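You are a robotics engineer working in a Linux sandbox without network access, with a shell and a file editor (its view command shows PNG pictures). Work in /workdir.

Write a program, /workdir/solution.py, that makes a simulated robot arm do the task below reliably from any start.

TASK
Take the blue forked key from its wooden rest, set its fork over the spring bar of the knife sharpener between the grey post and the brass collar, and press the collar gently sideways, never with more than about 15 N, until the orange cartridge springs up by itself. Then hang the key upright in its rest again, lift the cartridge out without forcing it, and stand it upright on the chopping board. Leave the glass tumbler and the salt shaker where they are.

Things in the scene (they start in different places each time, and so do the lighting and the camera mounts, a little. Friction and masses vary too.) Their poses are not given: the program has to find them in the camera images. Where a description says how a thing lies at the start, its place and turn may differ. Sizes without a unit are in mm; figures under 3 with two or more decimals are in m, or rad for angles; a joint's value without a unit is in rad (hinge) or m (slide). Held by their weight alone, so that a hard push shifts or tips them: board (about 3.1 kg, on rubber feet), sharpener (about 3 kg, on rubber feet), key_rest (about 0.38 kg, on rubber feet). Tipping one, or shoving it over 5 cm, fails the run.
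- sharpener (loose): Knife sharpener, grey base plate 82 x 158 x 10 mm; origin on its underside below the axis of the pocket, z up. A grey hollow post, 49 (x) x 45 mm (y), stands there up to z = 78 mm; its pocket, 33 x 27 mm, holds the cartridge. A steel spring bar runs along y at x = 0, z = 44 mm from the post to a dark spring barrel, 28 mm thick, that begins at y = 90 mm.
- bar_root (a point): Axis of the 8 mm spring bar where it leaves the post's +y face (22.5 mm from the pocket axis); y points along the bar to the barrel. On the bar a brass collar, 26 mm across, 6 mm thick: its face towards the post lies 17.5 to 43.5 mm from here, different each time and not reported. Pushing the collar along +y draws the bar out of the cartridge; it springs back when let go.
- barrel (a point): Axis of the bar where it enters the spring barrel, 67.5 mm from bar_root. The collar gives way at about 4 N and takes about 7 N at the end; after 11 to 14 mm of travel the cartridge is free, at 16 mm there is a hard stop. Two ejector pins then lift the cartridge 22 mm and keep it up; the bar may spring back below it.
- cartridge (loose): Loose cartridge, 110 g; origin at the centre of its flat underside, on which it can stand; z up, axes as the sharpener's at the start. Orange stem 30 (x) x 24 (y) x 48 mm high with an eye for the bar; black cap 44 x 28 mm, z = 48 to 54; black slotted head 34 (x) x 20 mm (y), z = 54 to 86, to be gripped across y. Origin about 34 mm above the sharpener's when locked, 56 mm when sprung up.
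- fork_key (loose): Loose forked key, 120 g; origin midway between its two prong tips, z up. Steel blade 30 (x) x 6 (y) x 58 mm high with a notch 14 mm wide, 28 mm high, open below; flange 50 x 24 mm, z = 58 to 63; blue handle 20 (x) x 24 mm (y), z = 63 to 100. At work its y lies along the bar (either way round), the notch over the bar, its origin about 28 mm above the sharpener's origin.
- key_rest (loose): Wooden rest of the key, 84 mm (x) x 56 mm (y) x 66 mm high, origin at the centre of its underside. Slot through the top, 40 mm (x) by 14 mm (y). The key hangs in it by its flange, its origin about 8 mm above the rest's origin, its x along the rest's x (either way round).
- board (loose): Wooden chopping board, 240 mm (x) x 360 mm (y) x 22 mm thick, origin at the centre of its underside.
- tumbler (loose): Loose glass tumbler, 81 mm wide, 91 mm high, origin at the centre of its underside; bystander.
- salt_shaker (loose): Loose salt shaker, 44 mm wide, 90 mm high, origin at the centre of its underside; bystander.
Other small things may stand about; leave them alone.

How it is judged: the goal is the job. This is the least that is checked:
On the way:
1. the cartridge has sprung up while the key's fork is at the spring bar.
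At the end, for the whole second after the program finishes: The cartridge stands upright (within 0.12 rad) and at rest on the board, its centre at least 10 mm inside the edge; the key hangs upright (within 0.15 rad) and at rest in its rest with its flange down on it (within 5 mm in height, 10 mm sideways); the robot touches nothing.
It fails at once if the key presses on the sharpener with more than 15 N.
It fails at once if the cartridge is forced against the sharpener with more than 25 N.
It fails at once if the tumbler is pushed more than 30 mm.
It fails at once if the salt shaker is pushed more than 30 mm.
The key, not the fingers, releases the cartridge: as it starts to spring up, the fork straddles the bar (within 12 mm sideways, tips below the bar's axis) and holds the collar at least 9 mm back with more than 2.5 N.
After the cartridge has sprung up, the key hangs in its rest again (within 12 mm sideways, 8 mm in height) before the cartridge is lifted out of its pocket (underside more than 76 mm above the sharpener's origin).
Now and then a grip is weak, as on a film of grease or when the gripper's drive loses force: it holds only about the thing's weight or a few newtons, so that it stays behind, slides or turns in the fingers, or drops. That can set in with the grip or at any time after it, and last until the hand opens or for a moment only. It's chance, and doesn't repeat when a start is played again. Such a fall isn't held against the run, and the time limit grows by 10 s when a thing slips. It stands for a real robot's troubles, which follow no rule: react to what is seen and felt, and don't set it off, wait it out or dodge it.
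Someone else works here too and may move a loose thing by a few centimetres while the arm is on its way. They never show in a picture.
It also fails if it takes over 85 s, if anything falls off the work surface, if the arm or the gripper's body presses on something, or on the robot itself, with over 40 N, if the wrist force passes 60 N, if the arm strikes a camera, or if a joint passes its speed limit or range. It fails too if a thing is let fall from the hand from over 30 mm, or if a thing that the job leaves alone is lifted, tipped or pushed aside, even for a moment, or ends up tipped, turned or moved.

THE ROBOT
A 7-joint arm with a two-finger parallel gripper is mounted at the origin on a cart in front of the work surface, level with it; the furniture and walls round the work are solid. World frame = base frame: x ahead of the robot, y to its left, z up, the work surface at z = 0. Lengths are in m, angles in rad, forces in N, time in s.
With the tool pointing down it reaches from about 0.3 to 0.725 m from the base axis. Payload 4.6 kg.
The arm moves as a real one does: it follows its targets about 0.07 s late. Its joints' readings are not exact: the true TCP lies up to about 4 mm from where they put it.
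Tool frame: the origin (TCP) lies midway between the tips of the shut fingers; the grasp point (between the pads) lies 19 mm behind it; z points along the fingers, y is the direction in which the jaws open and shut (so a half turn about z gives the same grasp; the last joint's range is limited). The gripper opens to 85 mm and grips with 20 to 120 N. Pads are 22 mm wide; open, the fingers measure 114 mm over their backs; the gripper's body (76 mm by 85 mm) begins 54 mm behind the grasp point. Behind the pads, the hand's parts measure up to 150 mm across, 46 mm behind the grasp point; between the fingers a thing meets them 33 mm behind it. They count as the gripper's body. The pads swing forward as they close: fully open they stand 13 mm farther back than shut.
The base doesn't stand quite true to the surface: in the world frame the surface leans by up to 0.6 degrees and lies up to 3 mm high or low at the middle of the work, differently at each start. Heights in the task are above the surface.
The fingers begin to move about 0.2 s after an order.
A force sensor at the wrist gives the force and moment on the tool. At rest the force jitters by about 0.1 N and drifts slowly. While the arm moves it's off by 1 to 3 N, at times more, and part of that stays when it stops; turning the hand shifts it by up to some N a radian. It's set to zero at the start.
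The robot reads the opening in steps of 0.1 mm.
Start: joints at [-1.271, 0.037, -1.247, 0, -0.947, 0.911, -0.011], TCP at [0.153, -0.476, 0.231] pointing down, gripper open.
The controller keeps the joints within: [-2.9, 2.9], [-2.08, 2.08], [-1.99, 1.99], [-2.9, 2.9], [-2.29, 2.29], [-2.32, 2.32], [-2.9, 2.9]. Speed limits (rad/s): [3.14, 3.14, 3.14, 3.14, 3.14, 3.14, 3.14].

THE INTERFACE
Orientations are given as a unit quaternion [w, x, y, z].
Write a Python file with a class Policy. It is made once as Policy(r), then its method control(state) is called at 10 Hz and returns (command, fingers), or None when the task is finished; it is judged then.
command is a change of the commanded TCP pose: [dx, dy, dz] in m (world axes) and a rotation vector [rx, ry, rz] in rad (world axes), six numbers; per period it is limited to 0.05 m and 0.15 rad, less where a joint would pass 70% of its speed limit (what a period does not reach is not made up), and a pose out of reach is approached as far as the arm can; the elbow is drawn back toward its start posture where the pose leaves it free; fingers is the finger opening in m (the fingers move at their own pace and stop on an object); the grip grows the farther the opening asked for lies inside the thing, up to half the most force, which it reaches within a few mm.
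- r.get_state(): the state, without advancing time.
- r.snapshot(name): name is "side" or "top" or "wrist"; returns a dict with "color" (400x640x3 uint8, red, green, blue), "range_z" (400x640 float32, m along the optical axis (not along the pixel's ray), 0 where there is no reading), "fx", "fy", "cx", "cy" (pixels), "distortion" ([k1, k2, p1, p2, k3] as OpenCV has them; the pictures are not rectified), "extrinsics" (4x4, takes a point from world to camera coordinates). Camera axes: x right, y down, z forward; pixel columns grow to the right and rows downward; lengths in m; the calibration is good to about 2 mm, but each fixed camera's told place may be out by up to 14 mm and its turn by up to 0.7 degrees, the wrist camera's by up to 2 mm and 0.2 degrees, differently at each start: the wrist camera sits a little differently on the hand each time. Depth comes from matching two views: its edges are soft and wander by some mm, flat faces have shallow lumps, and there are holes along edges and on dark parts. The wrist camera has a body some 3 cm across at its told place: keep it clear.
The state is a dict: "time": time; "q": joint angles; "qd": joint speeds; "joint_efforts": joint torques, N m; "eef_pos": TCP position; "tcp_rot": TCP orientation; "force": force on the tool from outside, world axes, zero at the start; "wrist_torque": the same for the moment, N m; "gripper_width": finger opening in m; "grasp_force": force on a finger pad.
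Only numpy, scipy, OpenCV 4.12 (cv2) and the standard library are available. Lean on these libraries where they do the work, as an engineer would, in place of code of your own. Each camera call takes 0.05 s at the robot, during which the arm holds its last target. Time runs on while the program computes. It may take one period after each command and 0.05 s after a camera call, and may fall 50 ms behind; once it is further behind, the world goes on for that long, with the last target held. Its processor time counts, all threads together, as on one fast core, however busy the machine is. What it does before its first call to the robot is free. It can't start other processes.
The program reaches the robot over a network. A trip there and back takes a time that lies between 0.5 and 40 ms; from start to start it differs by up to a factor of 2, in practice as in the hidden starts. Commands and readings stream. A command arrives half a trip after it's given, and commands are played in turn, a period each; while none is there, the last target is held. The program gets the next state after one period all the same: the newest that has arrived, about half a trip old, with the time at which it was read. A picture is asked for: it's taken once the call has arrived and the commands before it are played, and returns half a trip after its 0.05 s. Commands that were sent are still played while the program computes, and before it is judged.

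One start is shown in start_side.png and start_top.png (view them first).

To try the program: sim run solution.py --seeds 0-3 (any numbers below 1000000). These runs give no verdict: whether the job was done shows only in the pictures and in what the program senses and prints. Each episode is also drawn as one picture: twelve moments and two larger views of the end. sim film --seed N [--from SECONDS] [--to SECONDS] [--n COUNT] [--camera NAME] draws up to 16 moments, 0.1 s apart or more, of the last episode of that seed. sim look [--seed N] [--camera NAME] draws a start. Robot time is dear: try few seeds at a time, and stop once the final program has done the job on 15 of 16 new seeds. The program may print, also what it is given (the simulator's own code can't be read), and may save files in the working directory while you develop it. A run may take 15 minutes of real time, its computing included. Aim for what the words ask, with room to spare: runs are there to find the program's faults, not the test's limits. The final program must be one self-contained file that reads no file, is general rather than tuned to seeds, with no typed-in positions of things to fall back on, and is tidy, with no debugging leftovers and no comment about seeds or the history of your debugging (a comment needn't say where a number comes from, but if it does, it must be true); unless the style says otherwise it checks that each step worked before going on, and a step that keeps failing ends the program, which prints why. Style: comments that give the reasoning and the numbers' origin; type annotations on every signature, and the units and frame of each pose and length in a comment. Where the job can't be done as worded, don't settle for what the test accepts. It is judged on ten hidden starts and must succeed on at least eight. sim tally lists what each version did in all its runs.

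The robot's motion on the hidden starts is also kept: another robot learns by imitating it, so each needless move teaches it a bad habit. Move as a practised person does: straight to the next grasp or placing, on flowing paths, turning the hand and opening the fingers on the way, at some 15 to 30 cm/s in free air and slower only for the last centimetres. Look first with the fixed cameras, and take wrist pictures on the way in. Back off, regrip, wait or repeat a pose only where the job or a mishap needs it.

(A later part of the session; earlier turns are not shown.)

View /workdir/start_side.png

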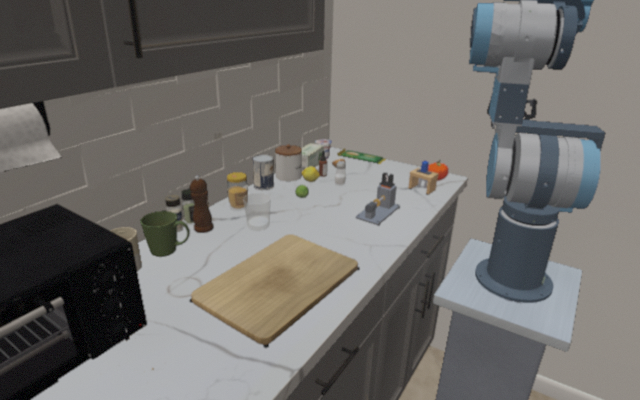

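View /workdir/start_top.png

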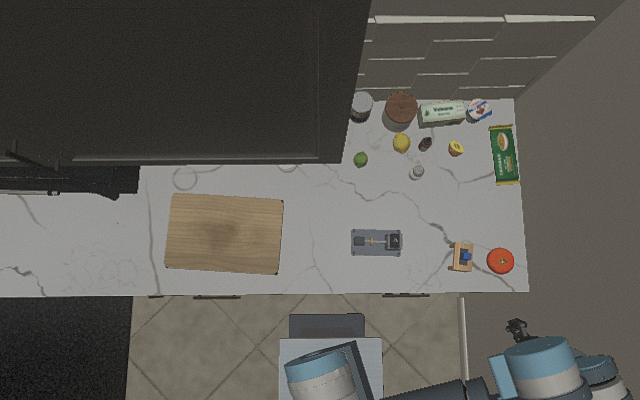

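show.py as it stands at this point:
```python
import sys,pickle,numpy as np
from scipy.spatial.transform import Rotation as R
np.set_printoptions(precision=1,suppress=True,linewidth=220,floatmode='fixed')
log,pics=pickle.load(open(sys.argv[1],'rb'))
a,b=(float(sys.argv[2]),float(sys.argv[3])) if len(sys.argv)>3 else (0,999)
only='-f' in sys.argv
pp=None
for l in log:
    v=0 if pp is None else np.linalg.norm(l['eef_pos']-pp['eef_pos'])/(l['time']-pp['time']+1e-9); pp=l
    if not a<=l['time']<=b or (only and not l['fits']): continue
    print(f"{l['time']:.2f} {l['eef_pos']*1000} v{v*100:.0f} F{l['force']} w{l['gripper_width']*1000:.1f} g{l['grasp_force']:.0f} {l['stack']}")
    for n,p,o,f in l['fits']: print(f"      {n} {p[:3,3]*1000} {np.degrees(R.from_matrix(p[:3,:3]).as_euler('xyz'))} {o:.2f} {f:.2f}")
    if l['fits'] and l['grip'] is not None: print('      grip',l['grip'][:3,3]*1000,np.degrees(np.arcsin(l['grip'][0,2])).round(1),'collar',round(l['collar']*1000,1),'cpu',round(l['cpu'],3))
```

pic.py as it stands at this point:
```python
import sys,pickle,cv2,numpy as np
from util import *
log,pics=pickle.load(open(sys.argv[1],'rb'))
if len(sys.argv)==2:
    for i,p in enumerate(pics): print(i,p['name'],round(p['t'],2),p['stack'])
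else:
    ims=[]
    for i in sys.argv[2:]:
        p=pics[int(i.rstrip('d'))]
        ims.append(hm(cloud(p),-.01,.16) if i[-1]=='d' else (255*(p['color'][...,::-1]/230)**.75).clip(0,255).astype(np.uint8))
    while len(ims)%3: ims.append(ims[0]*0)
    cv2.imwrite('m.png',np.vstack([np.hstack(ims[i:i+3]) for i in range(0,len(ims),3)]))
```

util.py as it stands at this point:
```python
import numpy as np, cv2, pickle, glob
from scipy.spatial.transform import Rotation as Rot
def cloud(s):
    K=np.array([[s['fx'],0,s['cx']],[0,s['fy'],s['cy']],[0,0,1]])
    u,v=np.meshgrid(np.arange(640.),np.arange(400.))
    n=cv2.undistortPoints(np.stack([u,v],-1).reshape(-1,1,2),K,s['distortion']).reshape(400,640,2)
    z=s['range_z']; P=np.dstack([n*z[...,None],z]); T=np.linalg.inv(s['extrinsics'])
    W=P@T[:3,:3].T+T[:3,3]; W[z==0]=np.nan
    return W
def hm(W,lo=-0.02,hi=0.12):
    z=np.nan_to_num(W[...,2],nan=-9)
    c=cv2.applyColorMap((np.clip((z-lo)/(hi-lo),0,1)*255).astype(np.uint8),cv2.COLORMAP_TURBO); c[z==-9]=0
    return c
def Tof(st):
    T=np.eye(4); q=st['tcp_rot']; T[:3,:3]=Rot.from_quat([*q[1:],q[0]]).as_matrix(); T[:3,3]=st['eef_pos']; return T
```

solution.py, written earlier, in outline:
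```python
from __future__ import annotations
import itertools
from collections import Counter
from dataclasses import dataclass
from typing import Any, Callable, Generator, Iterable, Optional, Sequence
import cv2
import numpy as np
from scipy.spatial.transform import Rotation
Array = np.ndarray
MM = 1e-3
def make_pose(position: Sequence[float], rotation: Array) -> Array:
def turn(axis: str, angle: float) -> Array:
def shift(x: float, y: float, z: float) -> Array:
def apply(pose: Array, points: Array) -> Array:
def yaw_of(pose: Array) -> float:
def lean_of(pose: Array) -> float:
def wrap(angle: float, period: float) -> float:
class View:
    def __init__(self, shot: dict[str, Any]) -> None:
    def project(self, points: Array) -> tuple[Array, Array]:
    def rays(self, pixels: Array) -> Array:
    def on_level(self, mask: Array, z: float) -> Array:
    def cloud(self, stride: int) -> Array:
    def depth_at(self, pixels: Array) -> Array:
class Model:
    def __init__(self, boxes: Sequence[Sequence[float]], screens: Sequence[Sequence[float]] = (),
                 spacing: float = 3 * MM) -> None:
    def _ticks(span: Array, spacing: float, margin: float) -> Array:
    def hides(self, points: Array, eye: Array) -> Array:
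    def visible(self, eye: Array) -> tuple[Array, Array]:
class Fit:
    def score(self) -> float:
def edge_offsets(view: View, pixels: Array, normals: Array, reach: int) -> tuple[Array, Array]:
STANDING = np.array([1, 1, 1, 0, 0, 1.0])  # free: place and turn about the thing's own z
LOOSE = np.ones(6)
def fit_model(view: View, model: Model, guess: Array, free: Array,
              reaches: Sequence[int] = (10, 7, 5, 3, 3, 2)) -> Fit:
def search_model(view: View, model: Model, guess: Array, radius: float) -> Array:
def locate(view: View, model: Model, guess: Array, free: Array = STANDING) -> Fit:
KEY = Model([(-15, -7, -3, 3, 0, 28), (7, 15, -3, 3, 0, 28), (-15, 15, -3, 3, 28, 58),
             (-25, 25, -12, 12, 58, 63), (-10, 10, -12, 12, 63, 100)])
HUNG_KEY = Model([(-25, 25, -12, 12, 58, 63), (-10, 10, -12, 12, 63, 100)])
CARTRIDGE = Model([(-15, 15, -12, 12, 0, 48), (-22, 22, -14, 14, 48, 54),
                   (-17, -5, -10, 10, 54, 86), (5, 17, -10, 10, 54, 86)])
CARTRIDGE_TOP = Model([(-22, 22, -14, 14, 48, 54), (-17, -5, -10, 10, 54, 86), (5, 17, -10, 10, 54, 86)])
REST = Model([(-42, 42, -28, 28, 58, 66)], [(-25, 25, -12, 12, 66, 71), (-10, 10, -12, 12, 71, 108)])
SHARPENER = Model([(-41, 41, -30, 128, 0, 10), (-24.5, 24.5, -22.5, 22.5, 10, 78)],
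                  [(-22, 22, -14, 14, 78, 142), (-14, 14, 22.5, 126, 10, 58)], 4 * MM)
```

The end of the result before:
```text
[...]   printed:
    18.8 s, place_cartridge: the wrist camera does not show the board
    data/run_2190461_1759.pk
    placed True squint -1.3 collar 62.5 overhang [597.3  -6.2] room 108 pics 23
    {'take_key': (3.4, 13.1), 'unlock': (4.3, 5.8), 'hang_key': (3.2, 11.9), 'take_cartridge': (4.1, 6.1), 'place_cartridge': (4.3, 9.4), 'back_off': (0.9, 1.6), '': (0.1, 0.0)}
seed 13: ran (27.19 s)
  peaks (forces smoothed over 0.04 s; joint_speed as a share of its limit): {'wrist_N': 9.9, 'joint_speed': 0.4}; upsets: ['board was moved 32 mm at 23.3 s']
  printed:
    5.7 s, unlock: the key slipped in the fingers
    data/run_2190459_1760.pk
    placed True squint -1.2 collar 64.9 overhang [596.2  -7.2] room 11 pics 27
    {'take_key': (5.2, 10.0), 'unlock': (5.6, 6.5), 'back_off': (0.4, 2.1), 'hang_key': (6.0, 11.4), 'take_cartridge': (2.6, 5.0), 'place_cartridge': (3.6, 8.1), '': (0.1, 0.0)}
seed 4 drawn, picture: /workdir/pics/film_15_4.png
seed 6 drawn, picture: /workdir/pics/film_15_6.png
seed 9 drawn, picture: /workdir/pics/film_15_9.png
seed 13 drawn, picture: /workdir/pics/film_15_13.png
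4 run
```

```bash
cd /workdir; python3 show.py data/run_2190797* 2.2 6| cut -c1-130; echo; python3 show.py data/run_2190459* 2 9.5| cut -c1-130; echo; python3 show.py data/run_2190461* 17.5 22 -f| cut -c1-130;  python3 show.py data/run_2190797* 8 20 -f | grep -v '^      [RSH]'| cut -c1-130; python3 pic.py data/run_2190461* | tail -12
```

```text
2.23 [ 453.3 -395.9  107.4] v9 F[ 0.4  0.1 -0.1] w46.0 g0 take_key/grasp/finish
2.33 [ 453.2 -395.8   96.4] v11 F[ 0.1 -0.2 -0.3] w46.0 g0 take_key/grasp
2.42 [ 453.1 -395.7   86.2] v10 F[ 0.4 -0.2 -0.2] w46.0 g0 take_key/grasp
2.52 [ 453.0 -395.6   79.5] v7 F[ 0.7 -0.2  0.1] w46.0 g0 take_key/grasp
2.62 [ 453.1 -395.7   77.4] v2 F[ 0.3  0.0 -0.1] w35.3 g0 take_key/grasp
2.73 [ 453.1 -395.8   77.4] v0 F[ 0.1 -0.9  1.4] w20.3 g1 take_key/grasp
2.83 [ 453.1 -396.0   77.6] v0 F[-1.8  2.1 11.7] w19.2 g59 take_key/rise
2.92 [ 453.3 -396.2   78.1] v1 F[-0.0 -0.3 -2.4] w19.1 g59 take_key/rise
3.02 [ 452.8 -395.8   84.1] v6 F[-0.8  0.2 -2.7] w19.1 g59 take_key/rise
3.12 [ 452.9 -395.8   99.8] v16 F[-0.3  0.9 -0.9] w19.1 g59 take_key/rise
3.23 [ 453.2 -396.1  121.7] v22 F[ 1.1  0.4 -0.5] w19.1 g59 unlock/travel/close_in
      KEY [ 454.9 -395.6   57.8] [ 0.2  0.0 16.8] 0.79 0.93
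      grip [-0.1 -1.7 67.9] 0.3 collar 40.0 cpu 0.015
3.39 [ 453.7 -396.1  146.7] v15 F[ 0.2 -0.3 -3.1] w19.9 g8 unlock/travel/close_in
3.49 [ 455.2 -392.1  167.9] v22 F[-0.2 -0.5 -0.6] w13.0 g0 back_off/let_go
3.59 [ 459.7 -387.1  184.7] v18 F[0.1 0.3 2.5] w12.0 g0 back_off/let_go
3.69 [ 460.1 -386.5  185.4] v1 F[-0.3 -0.2 -0.0] w12.0 g0 back_off/let_go
3.79 [ 459.8 -386.2  184.9] v1 F[-0.1  0.1  0.2] w22.9 g0 back_off/let_go
3.89 [ 459.6 -386.1  184.6] v0 F[ 0.1 -0.1 -0.0] w37.8 g0 back_off/finish
3.99 [ 459.6 -385.9  184.4] v0 F[-0.0  0.1 -0.1] w46.0 g0 back_off/finish
4.09 [ 459.5 -385.8  184.4] v0 F[ 0.1 -0.1 -0.5] w46.0 g0 find_stray/let_go
4.19 [ 459.5 -385.7  184.3] v0 F[ 0.2 -0.0 -0.2] w46.0 g0 find_stray/finish
4.29 [ 459.2 -385.3  184.7] v1 F[ 0.0  0.2 -0.4] w46.0 g0 find_stray/finish
4.39 [ 459.2 -385.4  189.3] v5 F[-0.1  0.9 -0.8] w46.0 g0 find_stray/finish
4.49 [ 459.8 -385.8  197.0] v8 F[ 0.4 -0.4 -0.1] w46.0 g0 take_key/travel
      REST [ 453.6 -396.7    1.2] [ 0.0  0.0 16.9] 0.94 0.96
      HUNG_KEY [ 457.5 -397.6    9.0] [ 0.0  0.0 10.5] 0.86 0.98
      REST [ 453.6 -396.7    1.3] [ 0.0  0.0 16.9] 0.92 0.95
      HUNG_KEY [ 457.5 -397.6    9.0] [ 0.0  0.0 10.6] 0.86 0.94
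4.72 [ 459.5 -386.0  199.7] v1 F[0.1 0.5 0.6] w46.0 g0 take_key/line_up/finish
4.83 [ 458.5 -389.6  194.4] v7 F[0.9 0.9 1.0] w46.0 g0 take_key/line_up/finish
4.92 [ 456.9 -395.3  182.1] v14 F[ 1.4 -0.0  0.5] w46.0 g0 take_key/line_up/finish
5.03 [ 455.9 -397.9  165.4] v17 F[0.4 0.6 0.9] w46.0 g0 take_key/line_up/finish
5.12 [ 455.5 -397.8  147.9] v17 F[ 2.0 -1.1 -1.9] w46.0 g0 take_key/grasp/finish
      REST [ 453.5 -396.7    1.4] [ 0.0  0.0 17.0] 0.97 0.98
      HUNG_KEY [ 457.1 -397.4    9.2] [ 0.0  0.0 10.3] 0.73 0.97
5.29 [ 455.6 -397.8  132.2] v9 F[0.4 0.3 1.4] w46.0 g0 take_key/grasp/finish
5.39 [ 456.0 -398.3  119.8] v12 F[ 1.1 -0.8 -0.5] w46.0 g0 take_key/grasp/finish
5.49 [ 455.4 -397.9  107.5] v12 F[ 1.3 -1.0  0.8] w46.0 g0 take_key/grasp/finish
5.59 [ 455.4 -397.9   96.6] v11 F[ 0.8 -0.2  1.1] w46.0 g0 take_key/grasp
5.69 [ 455.4 -397.9   86.3] v10 F[-0.5  0.5  0.9] w46.0 g0 take_key/grasp
5.79 [ 455.3 -397.8   79.4] v7 F[-0.5 -0.6 -0.1] w46.0 g0 take_key/grasp
5.89 [ 455.4 -397.8   77.3] v2 F[ 0.6 -0.6 -0.5] w35.3 g0 take_key/grasp
5.99 [ 455.5 -397.9   77.3] v0 F[3.2 1.3 2.5] w20.3 g2 take_key/grasp

2.05 [ 499.8 -313.0  222.3] v28 F[ 1.2 -0.5  0.1] w46.0 g0 take_key/travel/close_in
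2.15 [ 523.0 -302.0  213.1] v27 F[ 0.9 -0.4  0.4] w46.0 g0 take_key/travel/close_in
2.25 [ 544.6 -291.8  201.3] v27 F[ 1.7 -1.7  0.1] w46.0 g0 take_key/travel/close_in
2.35 [ 564.3 -282.5  187.8] v26 F[-0.0  0.3 -1.2] w46.0 g0 take_key/travel/close_in
2.45 [ 581.8 -274.2  173.4] v24 F[-0.2  0.2  0.5] w46.0 g0 take_key/travel
      REST [ 630.7 -255.1   -2.7] [ 0.0  0.0 15.3] 0.41 0.46
      REST [ 613.6 -261.7   -2.7] [ 0.0  0.0 14.8] 0.89 1.00
      HUNG_KEY [ 613.9 -261.3    5.2] [ 0.0  0.0 15.3] 0.61 0.99
2.62 [ 596.9 -266.7  158.3] v13 F[-0.8 -0.3  1.7] w46.0 g0 take_key/line_up/finish
2.73 [ 606.9 -263.6  147.1] v15 F[ 2.5  0.1 -0.2] w46.0 g0 take_key/line_up/finish
2.83 [ 612.6 -261.4  135.6] v13 F[-0.1  0.8 -0.1] w46.0 g0 take_key/grasp/finish
      REST [ 614.3 -262.0   -2.6] [ 0.0  0.0 15.5] 0.94 1.00
      HUNG_KEY [ 614.1 -261.4    5.4] [ 0.0  0.0 15.0] 0.75 0.97
3.01 [ 614.3 -261.0  126.3] v5 F[-0.4  0.3  1.2] w46.0 g0 take_key/grasp/finish
3.11 [ 614.8 -261.2  118.2] v8 F[-1.0 -0.1  1.0] w46.0 g0 take_key/grasp/finish
3.21 [ 614.4 -261.2  107.0] v11 F[ 0.7 -0.2  1.5] w46.0 g0 take_key/grasp/finish
3.31 [ 614.2 -261.3   95.0] v12 F[-0.3 -0.1 -0.4] w46.0 g0 take_key/grasp
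3.41 [ 614.1 -261.4   83.8] v11 F[-0.2  0.1 -0.9] w46.0 g0 take_key/grasp
3.51 [ 613.9 -261.4   76.0] v8 F[-0.6  1.0 -0.3] w46.0 g0 take_key/grasp
3.61 [ 614.0 -261.5   73.4] v3 F[ 0.2  0.3 -0.5] w36.4 g0 take_key/grasp
3.71 [ 614.1 -261.6   73.4] v0 F[-2.4 -0.4  2.2] w21.5 g2 take_key/grasp
3.81 [ 614.2 -261.7   73.5] v0 F[-3.2  1.2  9.5] w19.2 g59 take_key/rise
3.91 [ 614.3 -261.7   73.9] v0 F[-0.0  0.1 -1.3] w19.1 g59 take_key/rise
4.01 [ 613.9 -261.5   79.1] v5 F[-0.2 -0.4 -2.8] w19.1 g59 take_key/rise
4.11 [ 613.9 -261.5   94.1] v15 F[ 0.7  0.3 -3.3] w19.1 g59 take_key/rise
4.21 [ 614.3 -261.7  115.7] v22 F[-0.3  0.9 -3.1] w19.1 g59 unlock/travel/close_in
      KEY [ 615.1 -261.0   53.9] [ 0.0 -0.0 15.0] 0.85 0.89
      grip [-0.6 -0.9 67.6] 0.1 collar 40.0 cpu 0.016
4.39 [ 614.2 -261.3  141.0] v14 F[ 0.7 -1.2 -3.7] w19.1 g59 unlock/travel/close_in
4.49 [ 610.7 -254.6  161.8] v22 F[ 0.9 -2.0 -1.3] w19.1 g59 unlock/travel/close_in
4.59 [ 607.5 -239.5  183.3] v26 F[ 0.1 -2.4  1.3] w19.1 g59 unlock/travel/close_in
4.69 [ 602.9 -216.2  197.2] v28 F[-0.7 -0.7  0.5] w19.1 g59 unlock/travel/close_in
4.79 [ 600.3 -188.3  202.1] v28 F[-1.4  0.3  0.0] w19.1 g59 unlock/travel/close_in
4.89 [ 600.2 -159.1  202.2] v29 F[ 0.6  0.5 -2.1] w19.1 g59 unlock/travel
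      KEY [ 601.7 -151.6  134.4] [-0.0 -0.0 -2.5] 0.78 0.89
      SHARPENER [ 592.9 -124.0  -12.6] [ 0.0  0.0 -3.8] 0.24 0.34
      SHARPENER [ 577.0 -134.6   -2.5] [  0.0   0.0 -11.3] 0.98 0.91
      grip [-0.5 -1.2 67.7] 0.0 collar 40.0 cpu 0.058
5.07 [ 601.3 -130.7  201.8] v16 F[-0.4 -2.2 -2.8] w18.8 g60 unlock/travel/close_in
5.17 [ 596.7 -114.9  201.5] v16 F[2.9 3.2 0.4] w18.8 g65 unlock/travel
      KEY [ 596.2 -108.7  127.0] [ 1.9 -0.0 -9.4] 0.75 0.95
      KEY [ 596.1 -108.7  126.9] [ 1.9 -0.0 -9.4] 0.75 0.95
      KEY [ 597.4 -102.0  127.5] [ 6.7 -0.0 -9.4] 0.69 0.94
      KEY [ 593.8 -121.2  131.7] [-8.1 -0.0 -9.4] 0.53 0.29
      KEY [601.3 -78.8 136.3] [27.5 -0.0 -9.4] 0.55 0.65
      KEY [ 590.3 -142.4  141.2] [-25.8  -0.0  -9.4] 0.32 0.15
      KEY [ 596.1 -108.7  127.0] [ 2.0 -0.0 -9.4] 0.75 0.95
      SHARPENER [ 577.2 -135.0   -2.3] [  0.0   0.0 -11.4] 0.95 0.92
      grip [-3.5 -1.1 74.5] 2.1 collar 64.5 cpu 0.075
5.35 [ 587.3 -103.7  201.7] v8 F[ 1.2 -0.6 -0.5] w18.8 g65 unlock/line_up/close_in
5.45 [584.4 -95.1 201.3] v9 F[-1.2  2.2 -1.2] w18.8 g65 unlock/line_up/finish
5.55 [585.7 -85.1 200.4] v10 F[0.3 1.8 0.2] w18.8 g65 unlock/line_up/finish
5.65 [587.5 -79.9 192.9] v9 F[-0.2  2.7 -0.5] w18.8 g65 back_off/finish
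      KEY [589.0 -79.2 114.7] [ -0.1  -0.1 -11.4] 0.76 0.96
      SHARPENER [ 577.7 -135.3   -2.0] [  0.0   0.0 -11.2] 1.00 0.97
      grip [-3.4 -1.1 74.5] 2.0 collar 64.8 cpu 0.018
5.83 [586.6 -79.1 178.7] v8 F[ 1.1  2.0 -2.1] w18.8 g65 back_off/finish
5.92 [587.1 -79.2 185.1] v6 F[ 0.4  1.9 -1.7] w18.8 g65 back_off/finish
6.03 [587.8 -79.3 199.1] v14 F[ 0.7  1.6 -0.6] w18.8 g65 back_off/finish
6.12 [588.1 -79.3 214.7] v16 F[ 1.1  1.8 -1.1] w18.8 g65 hang_key/travel/close_in
6.22 [588.0 -80.0 226.3] v12 F[1.1 2.1 1.4] w18.8 g65 hang_key/travel/close_in
6.33 [586.2 -85.8 229.8] v7 F[ 1.1  2.6 -1.1] w18.8 g65 hang_key/travel/close_in
6.42 [582.7 -99.7 230.3] v14 F[ 0.9  1.2 -1.0] w18.8 g65 hang_key/travel/close_in
6.53 [ 579.2 -120.7  230.1] v21 F[ 2.4  2.2 -2.1] w18.8 g65 hang_key/travel/close_in
6.62 [ 578.2 -146.9  230.0] v26 F[ 0.7  1.1 -0.9] w18.8 g65 hang_key/travel/close_in
6.72 [ 581.0 -175.4  229.4] v29 F[-1.0 -2.4 -1.3] w18.8 g65 hang_key/travel/close_in
6.83 [ 587.4 -203.5  224.5] v29 F[0.1 1.0 1.1] w18.8 g65 hang_key/travel
      KEY [ 590.3 -209.4  147.6] [-0.1  0.0  7.6] 0.81 0.96
      REST [ 614.8 -262.0   -2.6] [ 0.0  0.0 15.3] 1.00 1.00
      grip [-3.3 -0.9 74.3] 2.0 collar 64.8 cpu 0.027
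7.01 [ 595.8 -229.9  211.3] v17 F[0.4 1.5 0.5] w18.8 g65 hang_key/line_up/close_in
7.11 [ 604.7 -246.7  196.6] v24 F[ 0.3 -0.4 -1.0] w18.8 g65 hang_key/line_up/finish
7.21 [ 610.8 -259.0  178.0] v23 F[ 0.9 -0.0 -0.7] w18.8 g65 hang_key/set_down/finish
      KEY [ 612.6 -259.5   99.2] [ 0.1  0.1 14.8] 0.76 0.95
      REST [ 614.2 -262.2   -2.6] [ 0.0  0.0 15.2] 0.87 0.98
      grip [-3.5 -1.1 74.5] 2.1 collar 64.8 cpu 0.024
7.39 [ 613.7 -263.1  161.3] v9 F[-0.2  0.0  1.2] w18.8 g65 hang_key/set_down/finish
7.49 [ 614.1 -263.2  150.1] v11 F[ 0.3  0.0 -0.6] w18.8 g65 hang_key/set_down/finish
7.59 [ 613.3 -262.9  140.5] v10 F[-0.3 -0.4 -0.9] w18.8 g65 hang_key/set_down/finish
7.69 [ 613.5 -263.1  133.2] v7 F[ 0.2  0.6 -0.8] w18.8 g65 hang_key/set_down/finish
7.79 [ 613.7 -263.5  124.5] v9 F[0.2 1.0 0.3] w18.8 g65 hang_key/set_down/finish
7.89 [ 613.6 -263.5  113.9] v11 F[ 0.5  0.7 -1.0] w18.8 g65 hang_key/set_down/finish
7.99 [ 613.4 -263.4  103.4] v10 F[ 0.4 -0.5 -1.0] w18.8 g65 hang_key/set_down/finish
8.09 [ 613.4 -263.4   94.3] v9 F[-0.3  0.1 -1.3] w18.8 g65 hang_key/set_down/finish
8.19 [ 613.3 -263.4   87.3] v7 F[ 0.4  0.8 -1.2] w18.8 g65 hang_key/set_down/finish
8.29 [ 613.3 -263.5   83.0] v4 F[ 0.1  0.6 -1.5] w18.8 g65 hang_key/set_down
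8.39 [ 613.4 -263.5   81.7] v1 F[ 0.1  0.6 -1.0] w18.8 g65 hang_key/set_down
8.49 [ 613.6 -263.6   81.3] v0 F[ 0.2  0.3 -0.9] w18.8 g65 hang_key/set_down
8.59 [ 613.8 -263.7   80.9] v0 F[ 0.2  0.5 -1.3] w18.8 g65 hang_key/set_down
8.69 [ 613.9 -263.7   80.5] v0 F[-1.2  0.8  4.3] w18.8 g65 hang_key/set_down/let_go
8.79 [ 613.9 -263.8   80.4] v0 F[-1.1  1.1  9.0] w18.8 g66 hang_key/set_down/let_go
8.89 [ 613.8 -263.7   80.4] v0 F[-0.4  0.3 10.1] w18.8 g66 hang_key/set_down/let_go
8.99 [ 613.6 -263.6   80.1] v0 F[-0.1  0.0  0.1] w28.4 g0 hang_key/rise
9.09 [ 613.4 -263.5   80.3] v0 F[ 0.3  0.1 -0.6] w43.3 g0 hang_key/rise
9.19 [ 612.9 -263.3   85.5] v5 F[-0.3  0.9 -1.4] w46.0 g0 hang_key/rise
9.29 [ 613.2 -263.4   99.0] v13 F[-1.1  0.4 -0.7] w46.0 g0 take_key/travel
      REST [ 614.2 -262.1   -2.5] [ 0.0  0.0 15.6] 0.90 0.97
      HUNG_KEY [ 614.7 -262.8    5.7] [ 0.0  0.0 14.6] 0.70 0.99
      REST [ 614.2 -261.9   -2.5] [ 0.0  0.0 15.7] 0.91 0.96
      HUNG_KEY [ 614.7 -262.7    5.4] [ 0.0  0.0 14.7] 0.80 0.96

17.81 [401.0  71.8 153.1] v24 F[-2.5  2.8 -0.4] w18.7 g61 place_cartridge/travel
      CARTRIDGE [399.6  78.2  91.3] [ 0.0  0.6 15.2] 0.55 0.96
      CARTRIDGE [399.6  78.2  91.3] [ 0.0  0.6 15.2] 0.55 0.96
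      CARTRIDGE [395.6  77.1  91.3] [ 0.0  3.8 15.2] 0.76 0.89
      BOARD [443.5 246.1  -2.8] [-0.5  0.4  4.3] 0.39 1.00
      BOARD [418.2 236.5  -2.5] [-0.5  0.5  1.3] 0.48 0.90
      BOARD [418.1 237.1  -2.5] [-0.4  0.5  1.1] 0.51 0.90
      grip [-4.7 -1.3 59.6] 3.8 collar 62.5 cpu 0.069
18.08 [397.8 106.5 127.8] v19 F[-1.9  2.4 -1.0] w18.7 g61 place_cartridge/travel
      CARTRIDGE [397.5 111.2  64.6] [-0.0 -0.4 15.1] 0.52 0.94
      CARTRIDGE [397.5 111.2  64.5] [-0.0 -0.4 15.1] 0.53 0.96
      CARTRIDGE [393.6 110.1  64.7] [-0.0  2.9 15.1] 0.71 0.93
      CARTRIDGE [399.6 111.8  65.1] [-0.0 -2.6 15.1] 0.55 0.76
      CARTRIDGE [372.9 105.0  66.8] [-0.0 23.2 15.1] 0.48 0.19
      CARTRIDGE [419.1 117.1  70.0] [ -0.0 -21.2  15.1] 0.47 0.19
      CARTRIDGE [397.5 111.2  64.3] [-0.0 -0.3 15.1] 0.53 0.95
      CARTRIDGE [385.2 108.3  58.6] [-0.0 12.6 15.1] 0.30 0.28
      CARTRIDGE [397.8 111.2  64.3] [-0.0 -0.5 15.1] 0.54 0.88
      CARTRIDGE [370.6 105.0  58.6] [-0.0 25.4 15.1] 0.27 0.29
      CARTRIDGE [417.6 117.0  62.4] [ -0.0 -19.7  15.1] 0.26 0.19
      CARTRIDGE [396.6 111.4  49.3] [-0.0  1.1 15.1] 0.32 0.46
      CARTRIDGE [386.7 108.8  51.6] [-0.0 11.8 15.1] 0.38 0.27
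      CARTRIDGE [405.5 113.9  53.6] [-0.0 -6.2 15.1] 0.28 0.27
      CARTRIDGE [369.9 105.2  50.7] [-0.0 25.3 15.1] 0.36 0.21
      CARTRIDGE [421.8 118.3  58.8] [ -0.0 -21.1  15.1] 0.40 0.15
      CARTRIDGE [395.7 111.1  43.5] [-0.0  2.9 15.1] 0.28 0.51
      CARTRIDGE [389.5 109.4  41.6] [-0.0  9.3 15.1] 0.45 0.18
      CARTRIDGE [405.6 114.3  48.3] [-0.0 -6.4 15.1] 0.23 0.28
      CARTRIDGE [374.7 107.0  43.6] [-0.0 26.0 15.1] 0.44 0.00
      CARTRIDGE [422.5 118.8  55.1] [ -0.0 -22.6  15.1] 0.26 0.13
      BOARD [441.8 246.1  -2.8] [-0.5  0.2  1.6] 0.00 0.99
      BOARD [408.8 225.2  -2.3] [-0.5  0.3  4.0] 0.47 0.92
      BOARD [409.0 225.0  -2.5] [-0.5  0.3  4.2] 0.45 0.93
      grip [-4.9 -1.3 59.4] 4.0 collar 62.5 cpu 0.208
18.43 [396.7 124.9 105.3] v10 F[-2.4  2.3 -1.3] w18.7 g61 place_cartridge/travel
      CARTRIDGE [398.9 127.8  44.3] [ 0.0 -2.8 15.1] 0.56 0.93
      CARTRIDGE [398.9 127.8  44.3] [ 0.0 -2.9 15.1] 0.56 0.96
      CARTRIDGE [395.0 126.8  44.5] [ 0.0  0.3 15.1] 0.76 0.85
      BOARD [442.4 245.4  -2.7] [-0.5  0.2  1.5] 0.00 0.99
      BOARD [408.8 225.8  -2.4] [-0.5  0.3  3.8] 0.36 0.94
      BOARD [408.8 225.7  -2.4] [-0.5  0.3  3.8] 0.36 0.94
      grip [-4.7 -1.3 59.2] 3.9 collar 62.5 cpu 0.064
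18.61 [396.1 127.3 101.4] v3 F[-1.8  3.0 -1.0] w18.7 g61 place_cartridge/travel
      CARTRIDGE [399.2 129.5  41.9] [-0.0 -3.2 15.1] 0.54 0.96
      CARTRIDGE [399.2 129.5  41.9] [-0.0 -3.4 15.1] 0.59 0.97
      CARTRIDGE [395.0 128.3  42.0] [-0.0  0.3 15.1] 0.78 0.89
      BOARD [442.1 245.5  -2.7] [-0.5  0.1  1.7] 0.02 1.00
      BOARD [408.8 226.1  -2.4] [-0.5  0.3  3.8] 0.39 0.92
      BOARD [408.8 226.1  -2.5] [-0.5  0.3  3.8] 0.39 0.93
      grip [-5.1 -1.3 59.2] 4.3 collar 62.5 cpu 0.074
19.69 [396.7 127.6 205.8] v12 F[-1.8  2.9 -0.4] w18.7 g61 place_cartridge/travel
      CARTRIDGE [399.8 129.9 148.5] [ 0.0 -3.5 15.1] 0.54 0.94
      CARTRIDGE [399.9 129.9 148.5] [ 0.0 -3.5 15.1] 0.57 0.96
      CARTRIDGE [395.8 128.7 148.5] [ 0.0 -0.1 15.1] 0.77 0.88
      BOARD [441.9 244.0  -2.1] [-0.4  0.2  2.9] 0.04 0.89
      BOARD [408.6 232.8  -2.0] [-0.4  0.3  3.9] 0.67 0.93
      BOARD [408.5 232.8  -2.1] [-0.5  0.2  4.0] 0.70 0.93
      grip [-4.9 -1.3 59.2] 4.1 collar 62.5 cpu 0.049
20.57 [361.7 112.8 123.7] v15 F[-1.9  3.8 -1.2] w18.7 g61 place_cartridge/set_down/finish
      CARTRIDGE [364.9 115.0  60.7] [-0.1 -3.4 15.2] 0.55 0.94
      CARTRIDGE [365.0 115.1  61.3] [-0.1 -3.7 15.2] 0.71 0.96
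      CARTRIDGE [360.4 113.8  61.3] [-0.1  0.5 15.2] 0.76 0.91
      BOARD [408.7 234.0  -2.5] [-0.6  0.5  4.2] 0.91 0.98
      grip [-5.2 -1.3 58.9] 4.5 collar 62.5 cpu 0.031
9.09 [ 452.0 -397.6   97.3] v14 F[ 0.7  0.5 -0.4] w46.0 g0 take_key/travel
9.32 [ 452.1 -397.8  112.7] v7 F[ 1.0 -0.1 -1.6] w46.0 g0 take_key/grasp/finish
10.69 [ 452.4 -398.0  121.8] v22 F[ 0.1 -1.9 -2.5] w19.1 g59 unlock/travel/close_in
      KEY [ 453.9 -397.3   57.7] [ 0.3 -0.0 16.4] 0.79 0.95
      grip [-0.3 -1.5 68.0] 0.4 collar 40.0 cpu 0.017
11.86 [ 571.3 -214.0  203.1] v27 F[ 2.5 -0.9 -0.1] w19.1 g59 unlock/travel
      KEY [ 576.2 -208.6  135.1] [ 0.2  0.0 -0.8] 0.77 0.94
      grip [-0.5 -1.6 67.9] 0.4 collar 40.0 cpu 0.033
12.23 [ 602.1 -163.7  202.9] v17 F[ 1.4  0.0 -1.1] w19.1 g59 unlock/travel
      KEY [ 604.5 -161.9  135.0] [ 0.1  0.0 -5.0] 0.80 0.92
      grip [-0.5 -1.4 68.0] 0.5 collar 42.7 cpu 0.031
12.70 [ 609.8 -150.2  181.2] v14 F[-0.5 -0.7 -0.9] w19.1 g59 unlock/finish
      KEY [ 611.2 -150.4  110.7] [-0.0  0.0 -5.3] 0.78 0.91
      grip [-0.4 -1.5 67.9] 0.4 collar 43.2 cpu 0.027
14.77 [ 612.1 -131.1   96.4] v0 F[ 1.1 -7.1 -1.7] w19.1 g59 unlock
      KEY [ 613.6 -131.8   28.4] [-0.4 -0.1 -5.4] 0.81 0.94
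      grip [ 0.1 -1.5 67.9] 0.1 collar 43.2 cpu 0.018
14.93 [ 612.1 -131.1   96.4] v0 F[ 1.1 -7.5 -1.6] w19.1 g59 unlock/finish
      KEY [ 613.6 -131.8   28.4] [-0.4 -0.1 -5.4] 0.80 0.95
      grip [ 0.0 -1.5 67.9] 0.1 collar 43.2 cpu 0.025
17.30 [ 483.7 -345.8  219.9] v25 F[-1.2  0.2 -0.1] w19.1 g59 hang_key/travel
      KEY [ 483.0 -348.5  150.3] [ 0.2  0.0 12.8] 0.80 0.91
      grip [-0.5 -1.5 68.1] 0.3 collar 43.2 cpu 0.033
17.67 [ 457.4 -388.9  173.9] v22 F[-1.1  0.3 -3.0] w19.1 g59 hang_key/set_down/finish
      KEY [ 458.0 -389.5  103.1] [ 0.1 -0.0 16.3] 0.80 0.92
      grip [-0.5 -1.5 68.0] 0.3 collar 43.2 cpu 0.024
19.73 [ 452.0 -397.3  104.3] v19 F[ 0.9 -0.2  0.4] w46.0 g0 take_cartridge/travel/close_in
14 wrist 13.65 
15 wrist 14.83 
16 wrist 17.81 
17 wrist 18.08 
18 wrist 18.43 
19 wrist 18.61 
20 wrist 19.69 
21 wrist 20.57 
22 wrist 22.06 
23 top 22.23 
24 side 22.23 
25 wrist 22.23
```

```bash
cd /workdir; cat > ov.py <<'E'
from solution import *
from util import *
def draw(v,m,pose,im,c=(0,0,255),k=3):
    e,f=m.visible(apply(np.linalg.inv(pose),v.eye))
    for p in v.project(apply(pose,e[:,0]))[0]: cv2.circle(im,tuple(np.round((p+.5)*k).astype(int)),1,c,-1)
def big(v,k=3): return cv2.resize((255*(v.color[...,::-1]/230)**.7).clip(0,255).astype(np.uint8),None,fx=k,fy=k)
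def load(g): return pickle.load(open(glob.glob(f'data/run_{g}*')[0],'rb'))
E
python3 -c "
from ov import *
log,pics=load(2190461)
o=[]
for i in (16,19):
  v=View(pics[i]); T=v.pose@np.linalg.inv(pics[i]['mount'])
  im=big(v,5); draw(v,CARTRIDGE,T@pics[16]['grip'],im,k=5); draw(v,CARTRIDGE,T@pics[17]['grip'],im,(0,255,0),5); o.append(im[850:1750,1000:1700])
cv2.imwrite('m.png',np.vstack([np.hstack(o),cv2.resize(np.hstack([pics[i]['color'][...,::-1] for i in (16,19)]),(1400,437))]))
"
```

View /workdir/m.png

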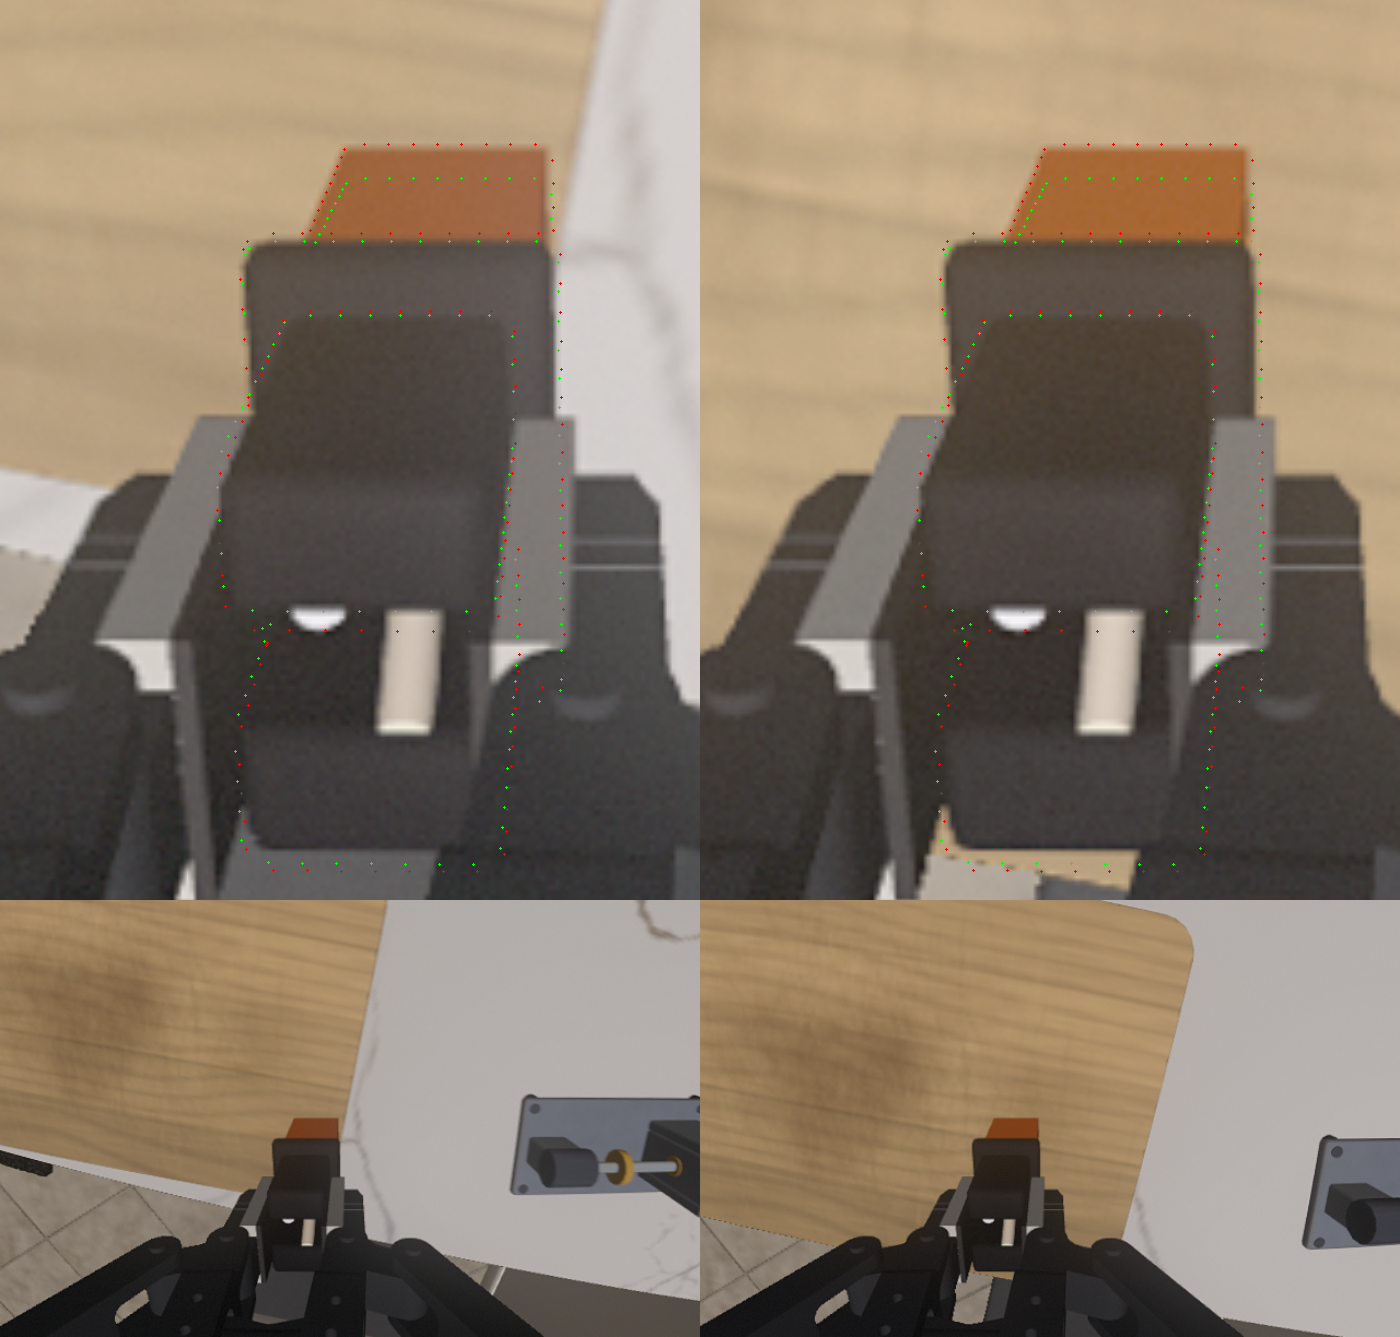

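```bash
cd /workdir; cat > kin.py <<'E'
from util import *
from scipy.optimize import least_squares
np.set_printoptions(precision=4,suppress=True,linewidth=200)
def T(ax,a):
    M=np.eye(4); M[:3,:3]=Rot.from_euler(ax,a).as_matrix(); return M
def S(x,y,z):
    M=np.eye(4); M[:3,3]=x,y,z; return M
def chain(q,p,s4=1):
    h,a1,l2,a2,l3,a3,l5,l6,oy=p
    F=[T('z',q[0])]; F.append(F[-1]@S(a1,0,h)@T('y',q[1])); F.append(F[-1]@S(a2,0,l2)@T('y',-q[2])); F.append(F[-1]@S(a3,0,0)@T('z',s4*q[3]))
    F.append(F[-1]@S(0,0,l3)@T('y',-q[4])); F.append(F[-1]@S(0,0,l5)@T('y',q[5])); F.append(F[-1]@S(0,oy,l6)@T('z',q[6])@T('z',np.pi)); return F
if __name__=='__main__':
    L=[l for f in glob.glob('data/run*') for l in pickle.load(open(f,'rb'))[0][::4]]
    def res(p): return np.concatenate([(chain(l['q'],p)[-1]-Tof(l))[:3,3] for l in L])
    r=least_squares(res,[.3,0,.35,0,.4,0,.14,.365,0]); print(r.x,abs(r.fun).max())
    print(max(abs((chain(l['q'],r.x)[-1]-Tof(l))[:3,:3]).max() for l in L))
    print(np.array([l['q'] for l in L])[:,3].min(),np.array([l['q'] for l in L])[:,3].max())
    for s4 in(1,-1): print(max(abs((chain(l['q'],r.x,s4)[-1]-Tof(l))[:3,:3]).max() for l in L))
E
python3 kin.py
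```

```text
[ 0.2955 -0.0003  0.2771  0.0002  0.3955 -0.0005  0.1401  0.3677  0.0056] 0.00045753281758398323
3.389793464826391e-05
-0.03805462762775763 0.01186918569674507
3.389793464826391e-05
0.07469457398312496
```

```bash
cd /workdir; cat > kin2.py <<'E'
from kin import *
P=[.2955,0,.2771,0,.3955,0,.1401,.3677,.0056]
q0=np.array([-1.271,.037,-1.247,0,-.947,.911,-.011]); lim=np.array([2.9,2.08,1.99,2.9,2.29,2.32,2.9])
ax=[(2,1),(1,1),(1,-1),(2,1),(1,-1),(1,1),(2,1)]
def jac(q):
    F=chain(q,P); J=np.zeros((6,7))
    for i,(a,s) in enumerate(ax):
        w=F[i][:3,a]*s; J[:3,i]=np.cross(w,F[-1][:3,3]-F[i][:3,3]); J[3:,i]=w
    return F,J
def track(q,G,n=4):
    for _ in range(n):
        F,J=jac(q); e=np.r_[G[:3,3]-F[-1][:3,3],Rot.from_matrix(G[:3,:3]@F[-1][:3,:3].T).as_rotvec()]
        Ji=J.T@np.linalg.inv(J@J.T+1e-5*np.eye(6)); q=np.clip(q+Ji@e+.3*(np.eye(7)-Ji@J)@(q0-q),-lim,lim)
    return q,np.linalg.norm(e[:3])
def pose(c):
    M=np.eye(4); M[:3,3]=c[:3]; M[:3,:3]=(Rot.from_rotvec([c[3],c[4],0])*Rot.from_euler('z',c[5])*Rot.from_euler('x',np.pi)).as_matrix(); return M
def go(q,a,b,n=20):
    m=0
    for t in np.linspace(0,1,n+1)[1:]:
        q1,e=track(q,pose(a+(b-a)*t)); m=max(m,abs(q1-q).max()*n); q=q1
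    return q,e,m
if __name__=='__main__':
  np.set_printoptions(precision=2)
  c0=np.array([.153,-.476,.231,0,0,-1.26])
  for r in (.38,.5,.65):
    c=np.array([r,0,.05,0,0,0]); q,e,m=go(q0,c0,c); print('r',r,q)
    for az in range(0,360,30):
        a=np.radians(az); l=np.radians(48); c2=c.copy(); c2[3:5]=-np.sin(a)*l,np.cos(a)*l
        q2,e,m=go(q,c,c2); F=chain(q2,P); print('  ',az,q2,'err %.3f rate %.1f'%(e,m),'P6',F[5][:3,3],'P5',F[4][:3,3],'el',F[2][:3,3])
E
python3 kin2.py
```

```text
r 0.38 [-0.01 -0.3  -1.92  0.   -1.03  0.49 -0.01]
   0 [-0.01  0.78 -0.98 -0.01 -0.86  1.36 -0.01] err 0.000 rate 1.2 P6 [ 0.65 -0.01  0.3 ] P5 [ 0.58 -0.    0.42] el [ 0.2  -0.    0.49]
   30 [ 0.25  0.71 -1.09 -0.24 -0.87  1.29  0.2 ] err 0.000 rate 1.0 P6 [0.62 0.13 0.3 ] P5 [0.55 0.14 0.42] el [0.17 0.04 0.51]
   60 [ 0.5   0.51 -1.36 -0.44 -0.9   1.09  0.47] err 0.000 rate 0.9 P6 [0.52 0.23 0.3 ] P5 [0.45 0.25 0.42] el [0.12 0.07 0.54]
   90 [ 0.75  0.2  -1.76 -0.59 -0.91  0.87  0.8 ] err 0.000 rate 1.1 P6 [0.38 0.27 0.3 ] P5 [0.31 0.29 0.42] el [0.04 0.04 0.57]
   120 [ 1.   -0.26 -1.99 -0.72 -1.09  0.56  1.12] err 0.121 rate 1.3 P6 [0.27 0.27 0.4 ] P5 [0.17 0.27 0.5 ] el [-0.04 -0.06  0.56]
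   150 [-1.9  -2.08 -1.99 -1.68  2.29  0.19  2.75] err 0.253 rate 112.1 P6 [0.18 0.21 0.46] P5 [0.09 0.26 0.55] el [0.08 0.23 0.16]
   180 [-2.9  -2.08 -1.99  2.86 -2.29 -0.14 -0.13] err 0.330 rate 40.8 P6 [0.37 0.06 0.45] P5 [0.27 0.07 0.55] el [0.23 0.06 0.16]
   210 [ 1.85 -2.08 -1.99  1.73  2.29  0.03 -2.75] err 0.206 rate 48.5 P6 [ 0.17 -0.21  0.46] P5 [ 0.08 -0.27  0.55] el [ 0.07 -0.23  0.16]
   240 [-1.03 -0.19 -1.99  0.71 -1.18  0.46 -1.16] err 0.099 rate 1.3 P6 [ 0.26 -0.27  0.37] P5 [ 0.17 -0.29  0.48] el [-0.03  0.04  0.57]
   270 [-0.77  0.24 -1.72  0.58 -1.02  0.77 -0.82] err 0.000 rate 1.1 P6 [ 0.38 -0.28  0.29] P5 [ 0.31 -0.3   0.41] el [ 0.05 -0.05  0.56]
   300 [-0.52  0.54 -1.33  0.42 -0.97  1.03 -0.49] err 0.000 rate 0.9 P6 [ 0.51 -0.24  0.29] P5 [ 0.45 -0.26  0.42] el [ 0.12 -0.07  0.53]
   330 [-0.27  0.72 -1.07  0.23 -0.9   1.26 -0.22] err 0.000 rate 1.1 P6 [ 0.61 -0.14  0.29] P5 [ 0.55 -0.15  0.42] el [ 0.18 -0.05  0.5 ]
r 0.5 [-0.01  0.09 -1.58  0.   -0.85  0.62 -0.01]
   0 [-0.01  1.21 -0.42 -0.01 -0.49  1.86 -0.01] err 0.000 rate 1.8 P6 [ 0.77 -0.01  0.3 ] P5 [ 0.65 -0.    0.37] el [ 0.26 -0.    0.39]
   30 [ 0.21  1.09 -0.58 -0.3  -0.57  1.68  0.11] err 0.000 rate 1.4 P6 [0.74 0.13 0.3 ] P5 [0.63 0.13 0.38] el [0.24 0.05 0.42]
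   60 [ 0.42  0.83 -0.95 -0.51 -0.72  1.31  0.34] err 0.000 rate 0.9 P6 [0.64 0.23 0.3 ] P5 [0.54 0.24 0.4 ] el [0.19 0.08 0.48]
   90 [ 0.6   0.49 -1.43 -0.67 -0.79  0.95  0.67] err 0.000 rate 0.9 P6 [0.5  0.27 0.3 ] P5 [0.41 0.28 0.41] el [0.11 0.07 0.54]
   120 [ 0.73  0.02 -1.99 -0.83 -0.72  0.69  0.99] err 0.003 rate 1.1 P6 [0.37 0.24 0.3 ] P5 [0.27 0.24 0.4 ] el [0.   0.   0.57]
   150 [-2.31 -2.08 -1.99  1.98 -2.2   0.03 -0.23] err 0.199 rate 45.8 P6 [0.29 0.16 0.47] P5 [0.19 0.2  0.55] el [0.16 0.18 0.16]
   180 [-2.9  -2.08 -1.99  2.9  -2.29 -0.18 -0.03] err 0.257 rate 36.0 P6 [0.37 0.06 0.45] P5 [0.27 0.07 0.55] el [0.23 0.06 0.16]
   210 [-0.87 -1.05 -1.99  0.86 -1.51 -0.1  -0.96] err 0.384 rate 3.5 P6 [ 0.17 -0.04  0.6 ] P5 [ 0.05 -0.06  0.67] el [-0.15  0.18  0.43]
   240 [-0.77  0.09 -1.93  0.81 -0.92  0.52 -1.02] err 0.000 rate 1.1 P6 [ 0.36 -0.24  0.29] P5 [ 0.27 -0.27  0.4 ] el [ 0.02 -0.02  0.57]
   270 [-0.63  0.52 -1.39  0.66 -0.91  0.85 -0.68] err 0.000 rate 0.9 P6 [ 0.5  -0.28  0.29] P5 [ 0.41 -0.3   0.4 ] el [ 0.11 -0.08  0.54]
   300 [-0.43  0.86 -0.91  0.5  -0.8   1.26 -0.36] err 0.000 rate 0.9 P6 [ 0.63 -0.24  0.29] P5 [ 0.54 -0.25  0.4 ] el [ 0.19 -0.09  0.48]
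   330 [-0.22  1.11 -0.56  0.29 -0.61  1.66 -0.13] err 0.000 rate 1.4 P6 [ 0.74 -0.14  0.29] P5 [ 0.63 -0.14  0.38] el [ 0.24 -0.05  0.42]
r 0.65 [-0.01  0.57 -1.05  0.   -0.67  0.86 -0.01]
   0 [-1.45 -2.08 -1.99  2.9  -2.29 -2.32 -2.9 ] err 0.910 rate 116.0 P6 [-0.02  0.37  0.45] P5 [-0.03  0.28  0.55] el [-0.03  0.24  0.16]
   30 [ 1.26  2.08  1.99 -0.25 -1.52 -2.32  0.67] err 1.336 rate 116.0 P6 [0.16 0.38 0.55] P5 [0.08 0.26 0.55] el [0.07 0.23 0.16]
   60 [ 0.29  1.57  0.   -0.66  0.02  2.17  0.09] err 0.018 rate 5.0 P6 [0.78 0.23 0.3 ] P5 [0.65 0.19 0.3 ] el [0.27 0.08 0.3 ]
   90 [ 0.47  0.9  -0.89 -0.74 -0.59  1.17  0.48] err 0.000 rate 0.8 P6 [0.65 0.27 0.3 ] P5 [0.54 0.27 0.38] el [0.19 0.1  0.47]
   120 [ 0.54  0.43 -1.55 -0.88 -0.61  0.7   0.84] err 0.000 rate 1.0 P6 [0.52 0.23 0.3 ] P5 [0.41 0.24 0.39] el [0.1  0.06 0.55]
   150 [ 0.43 -0.07 -1.99 -0.99 -0.45  0.36  1.04] err 0.096 rate 1.8 P6 [0.44 0.14 0.36] P5 [0.32 0.15 0.44] el [-0.02 -0.01  0.57]
   180 [-0.03 -0.35 -1.99  0.05 -0.72 -0.31 -0.07] err 0.222 rate 1.6 P6 [ 0.4  -0.01  0.43] P5 [ 0.3  -0.01  0.53] el [-0.09  0.    0.56]
   210 [-0.5   0.02 -1.99  1.   -0.71  0.15 -1.11] err 0.040 rate 2.0 P6 [ 0.42 -0.14  0.31] P5 [ 0.32 -0.18  0.4 ] el [ 0.   -0.    0.57]
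   240 [-0.57  0.48 -1.49  0.87 -0.79  0.55 -0.85] err 0.000 rate 1.0 P6 [ 0.51 -0.24  0.29] P5 [ 0.41 -0.27  0.39] el [ 0.11 -0.07  0.54]
   270 [-0.49  0.93 -0.85  0.73 -0.69  1.09 -0.49] err 0.000 rate 0.8 P6 [ 0.65 -0.28  0.29] P5 [ 0.54 -0.29  0.38] el [ 0.2  -0.1   0.46]
   300 [-0.29  1.54 -0.07  0.64  0.07  2.19 -0.12] err 0.018 rate 3.4 P6 [ 0.78 -0.24  0.29] P5 [ 0.64 -0.19  0.29] el [ 0.27 -0.08  0.3 ]
   330 [-0.11  2.08  0.83  0.46  1.09  2.32  0.11] err 0.106 rate 27.8 P6 [ 0.63 -0.12  0.41] P5 [ 0.61 -0.07  0.29] el [ 0.24 -0.03  0.16]
```

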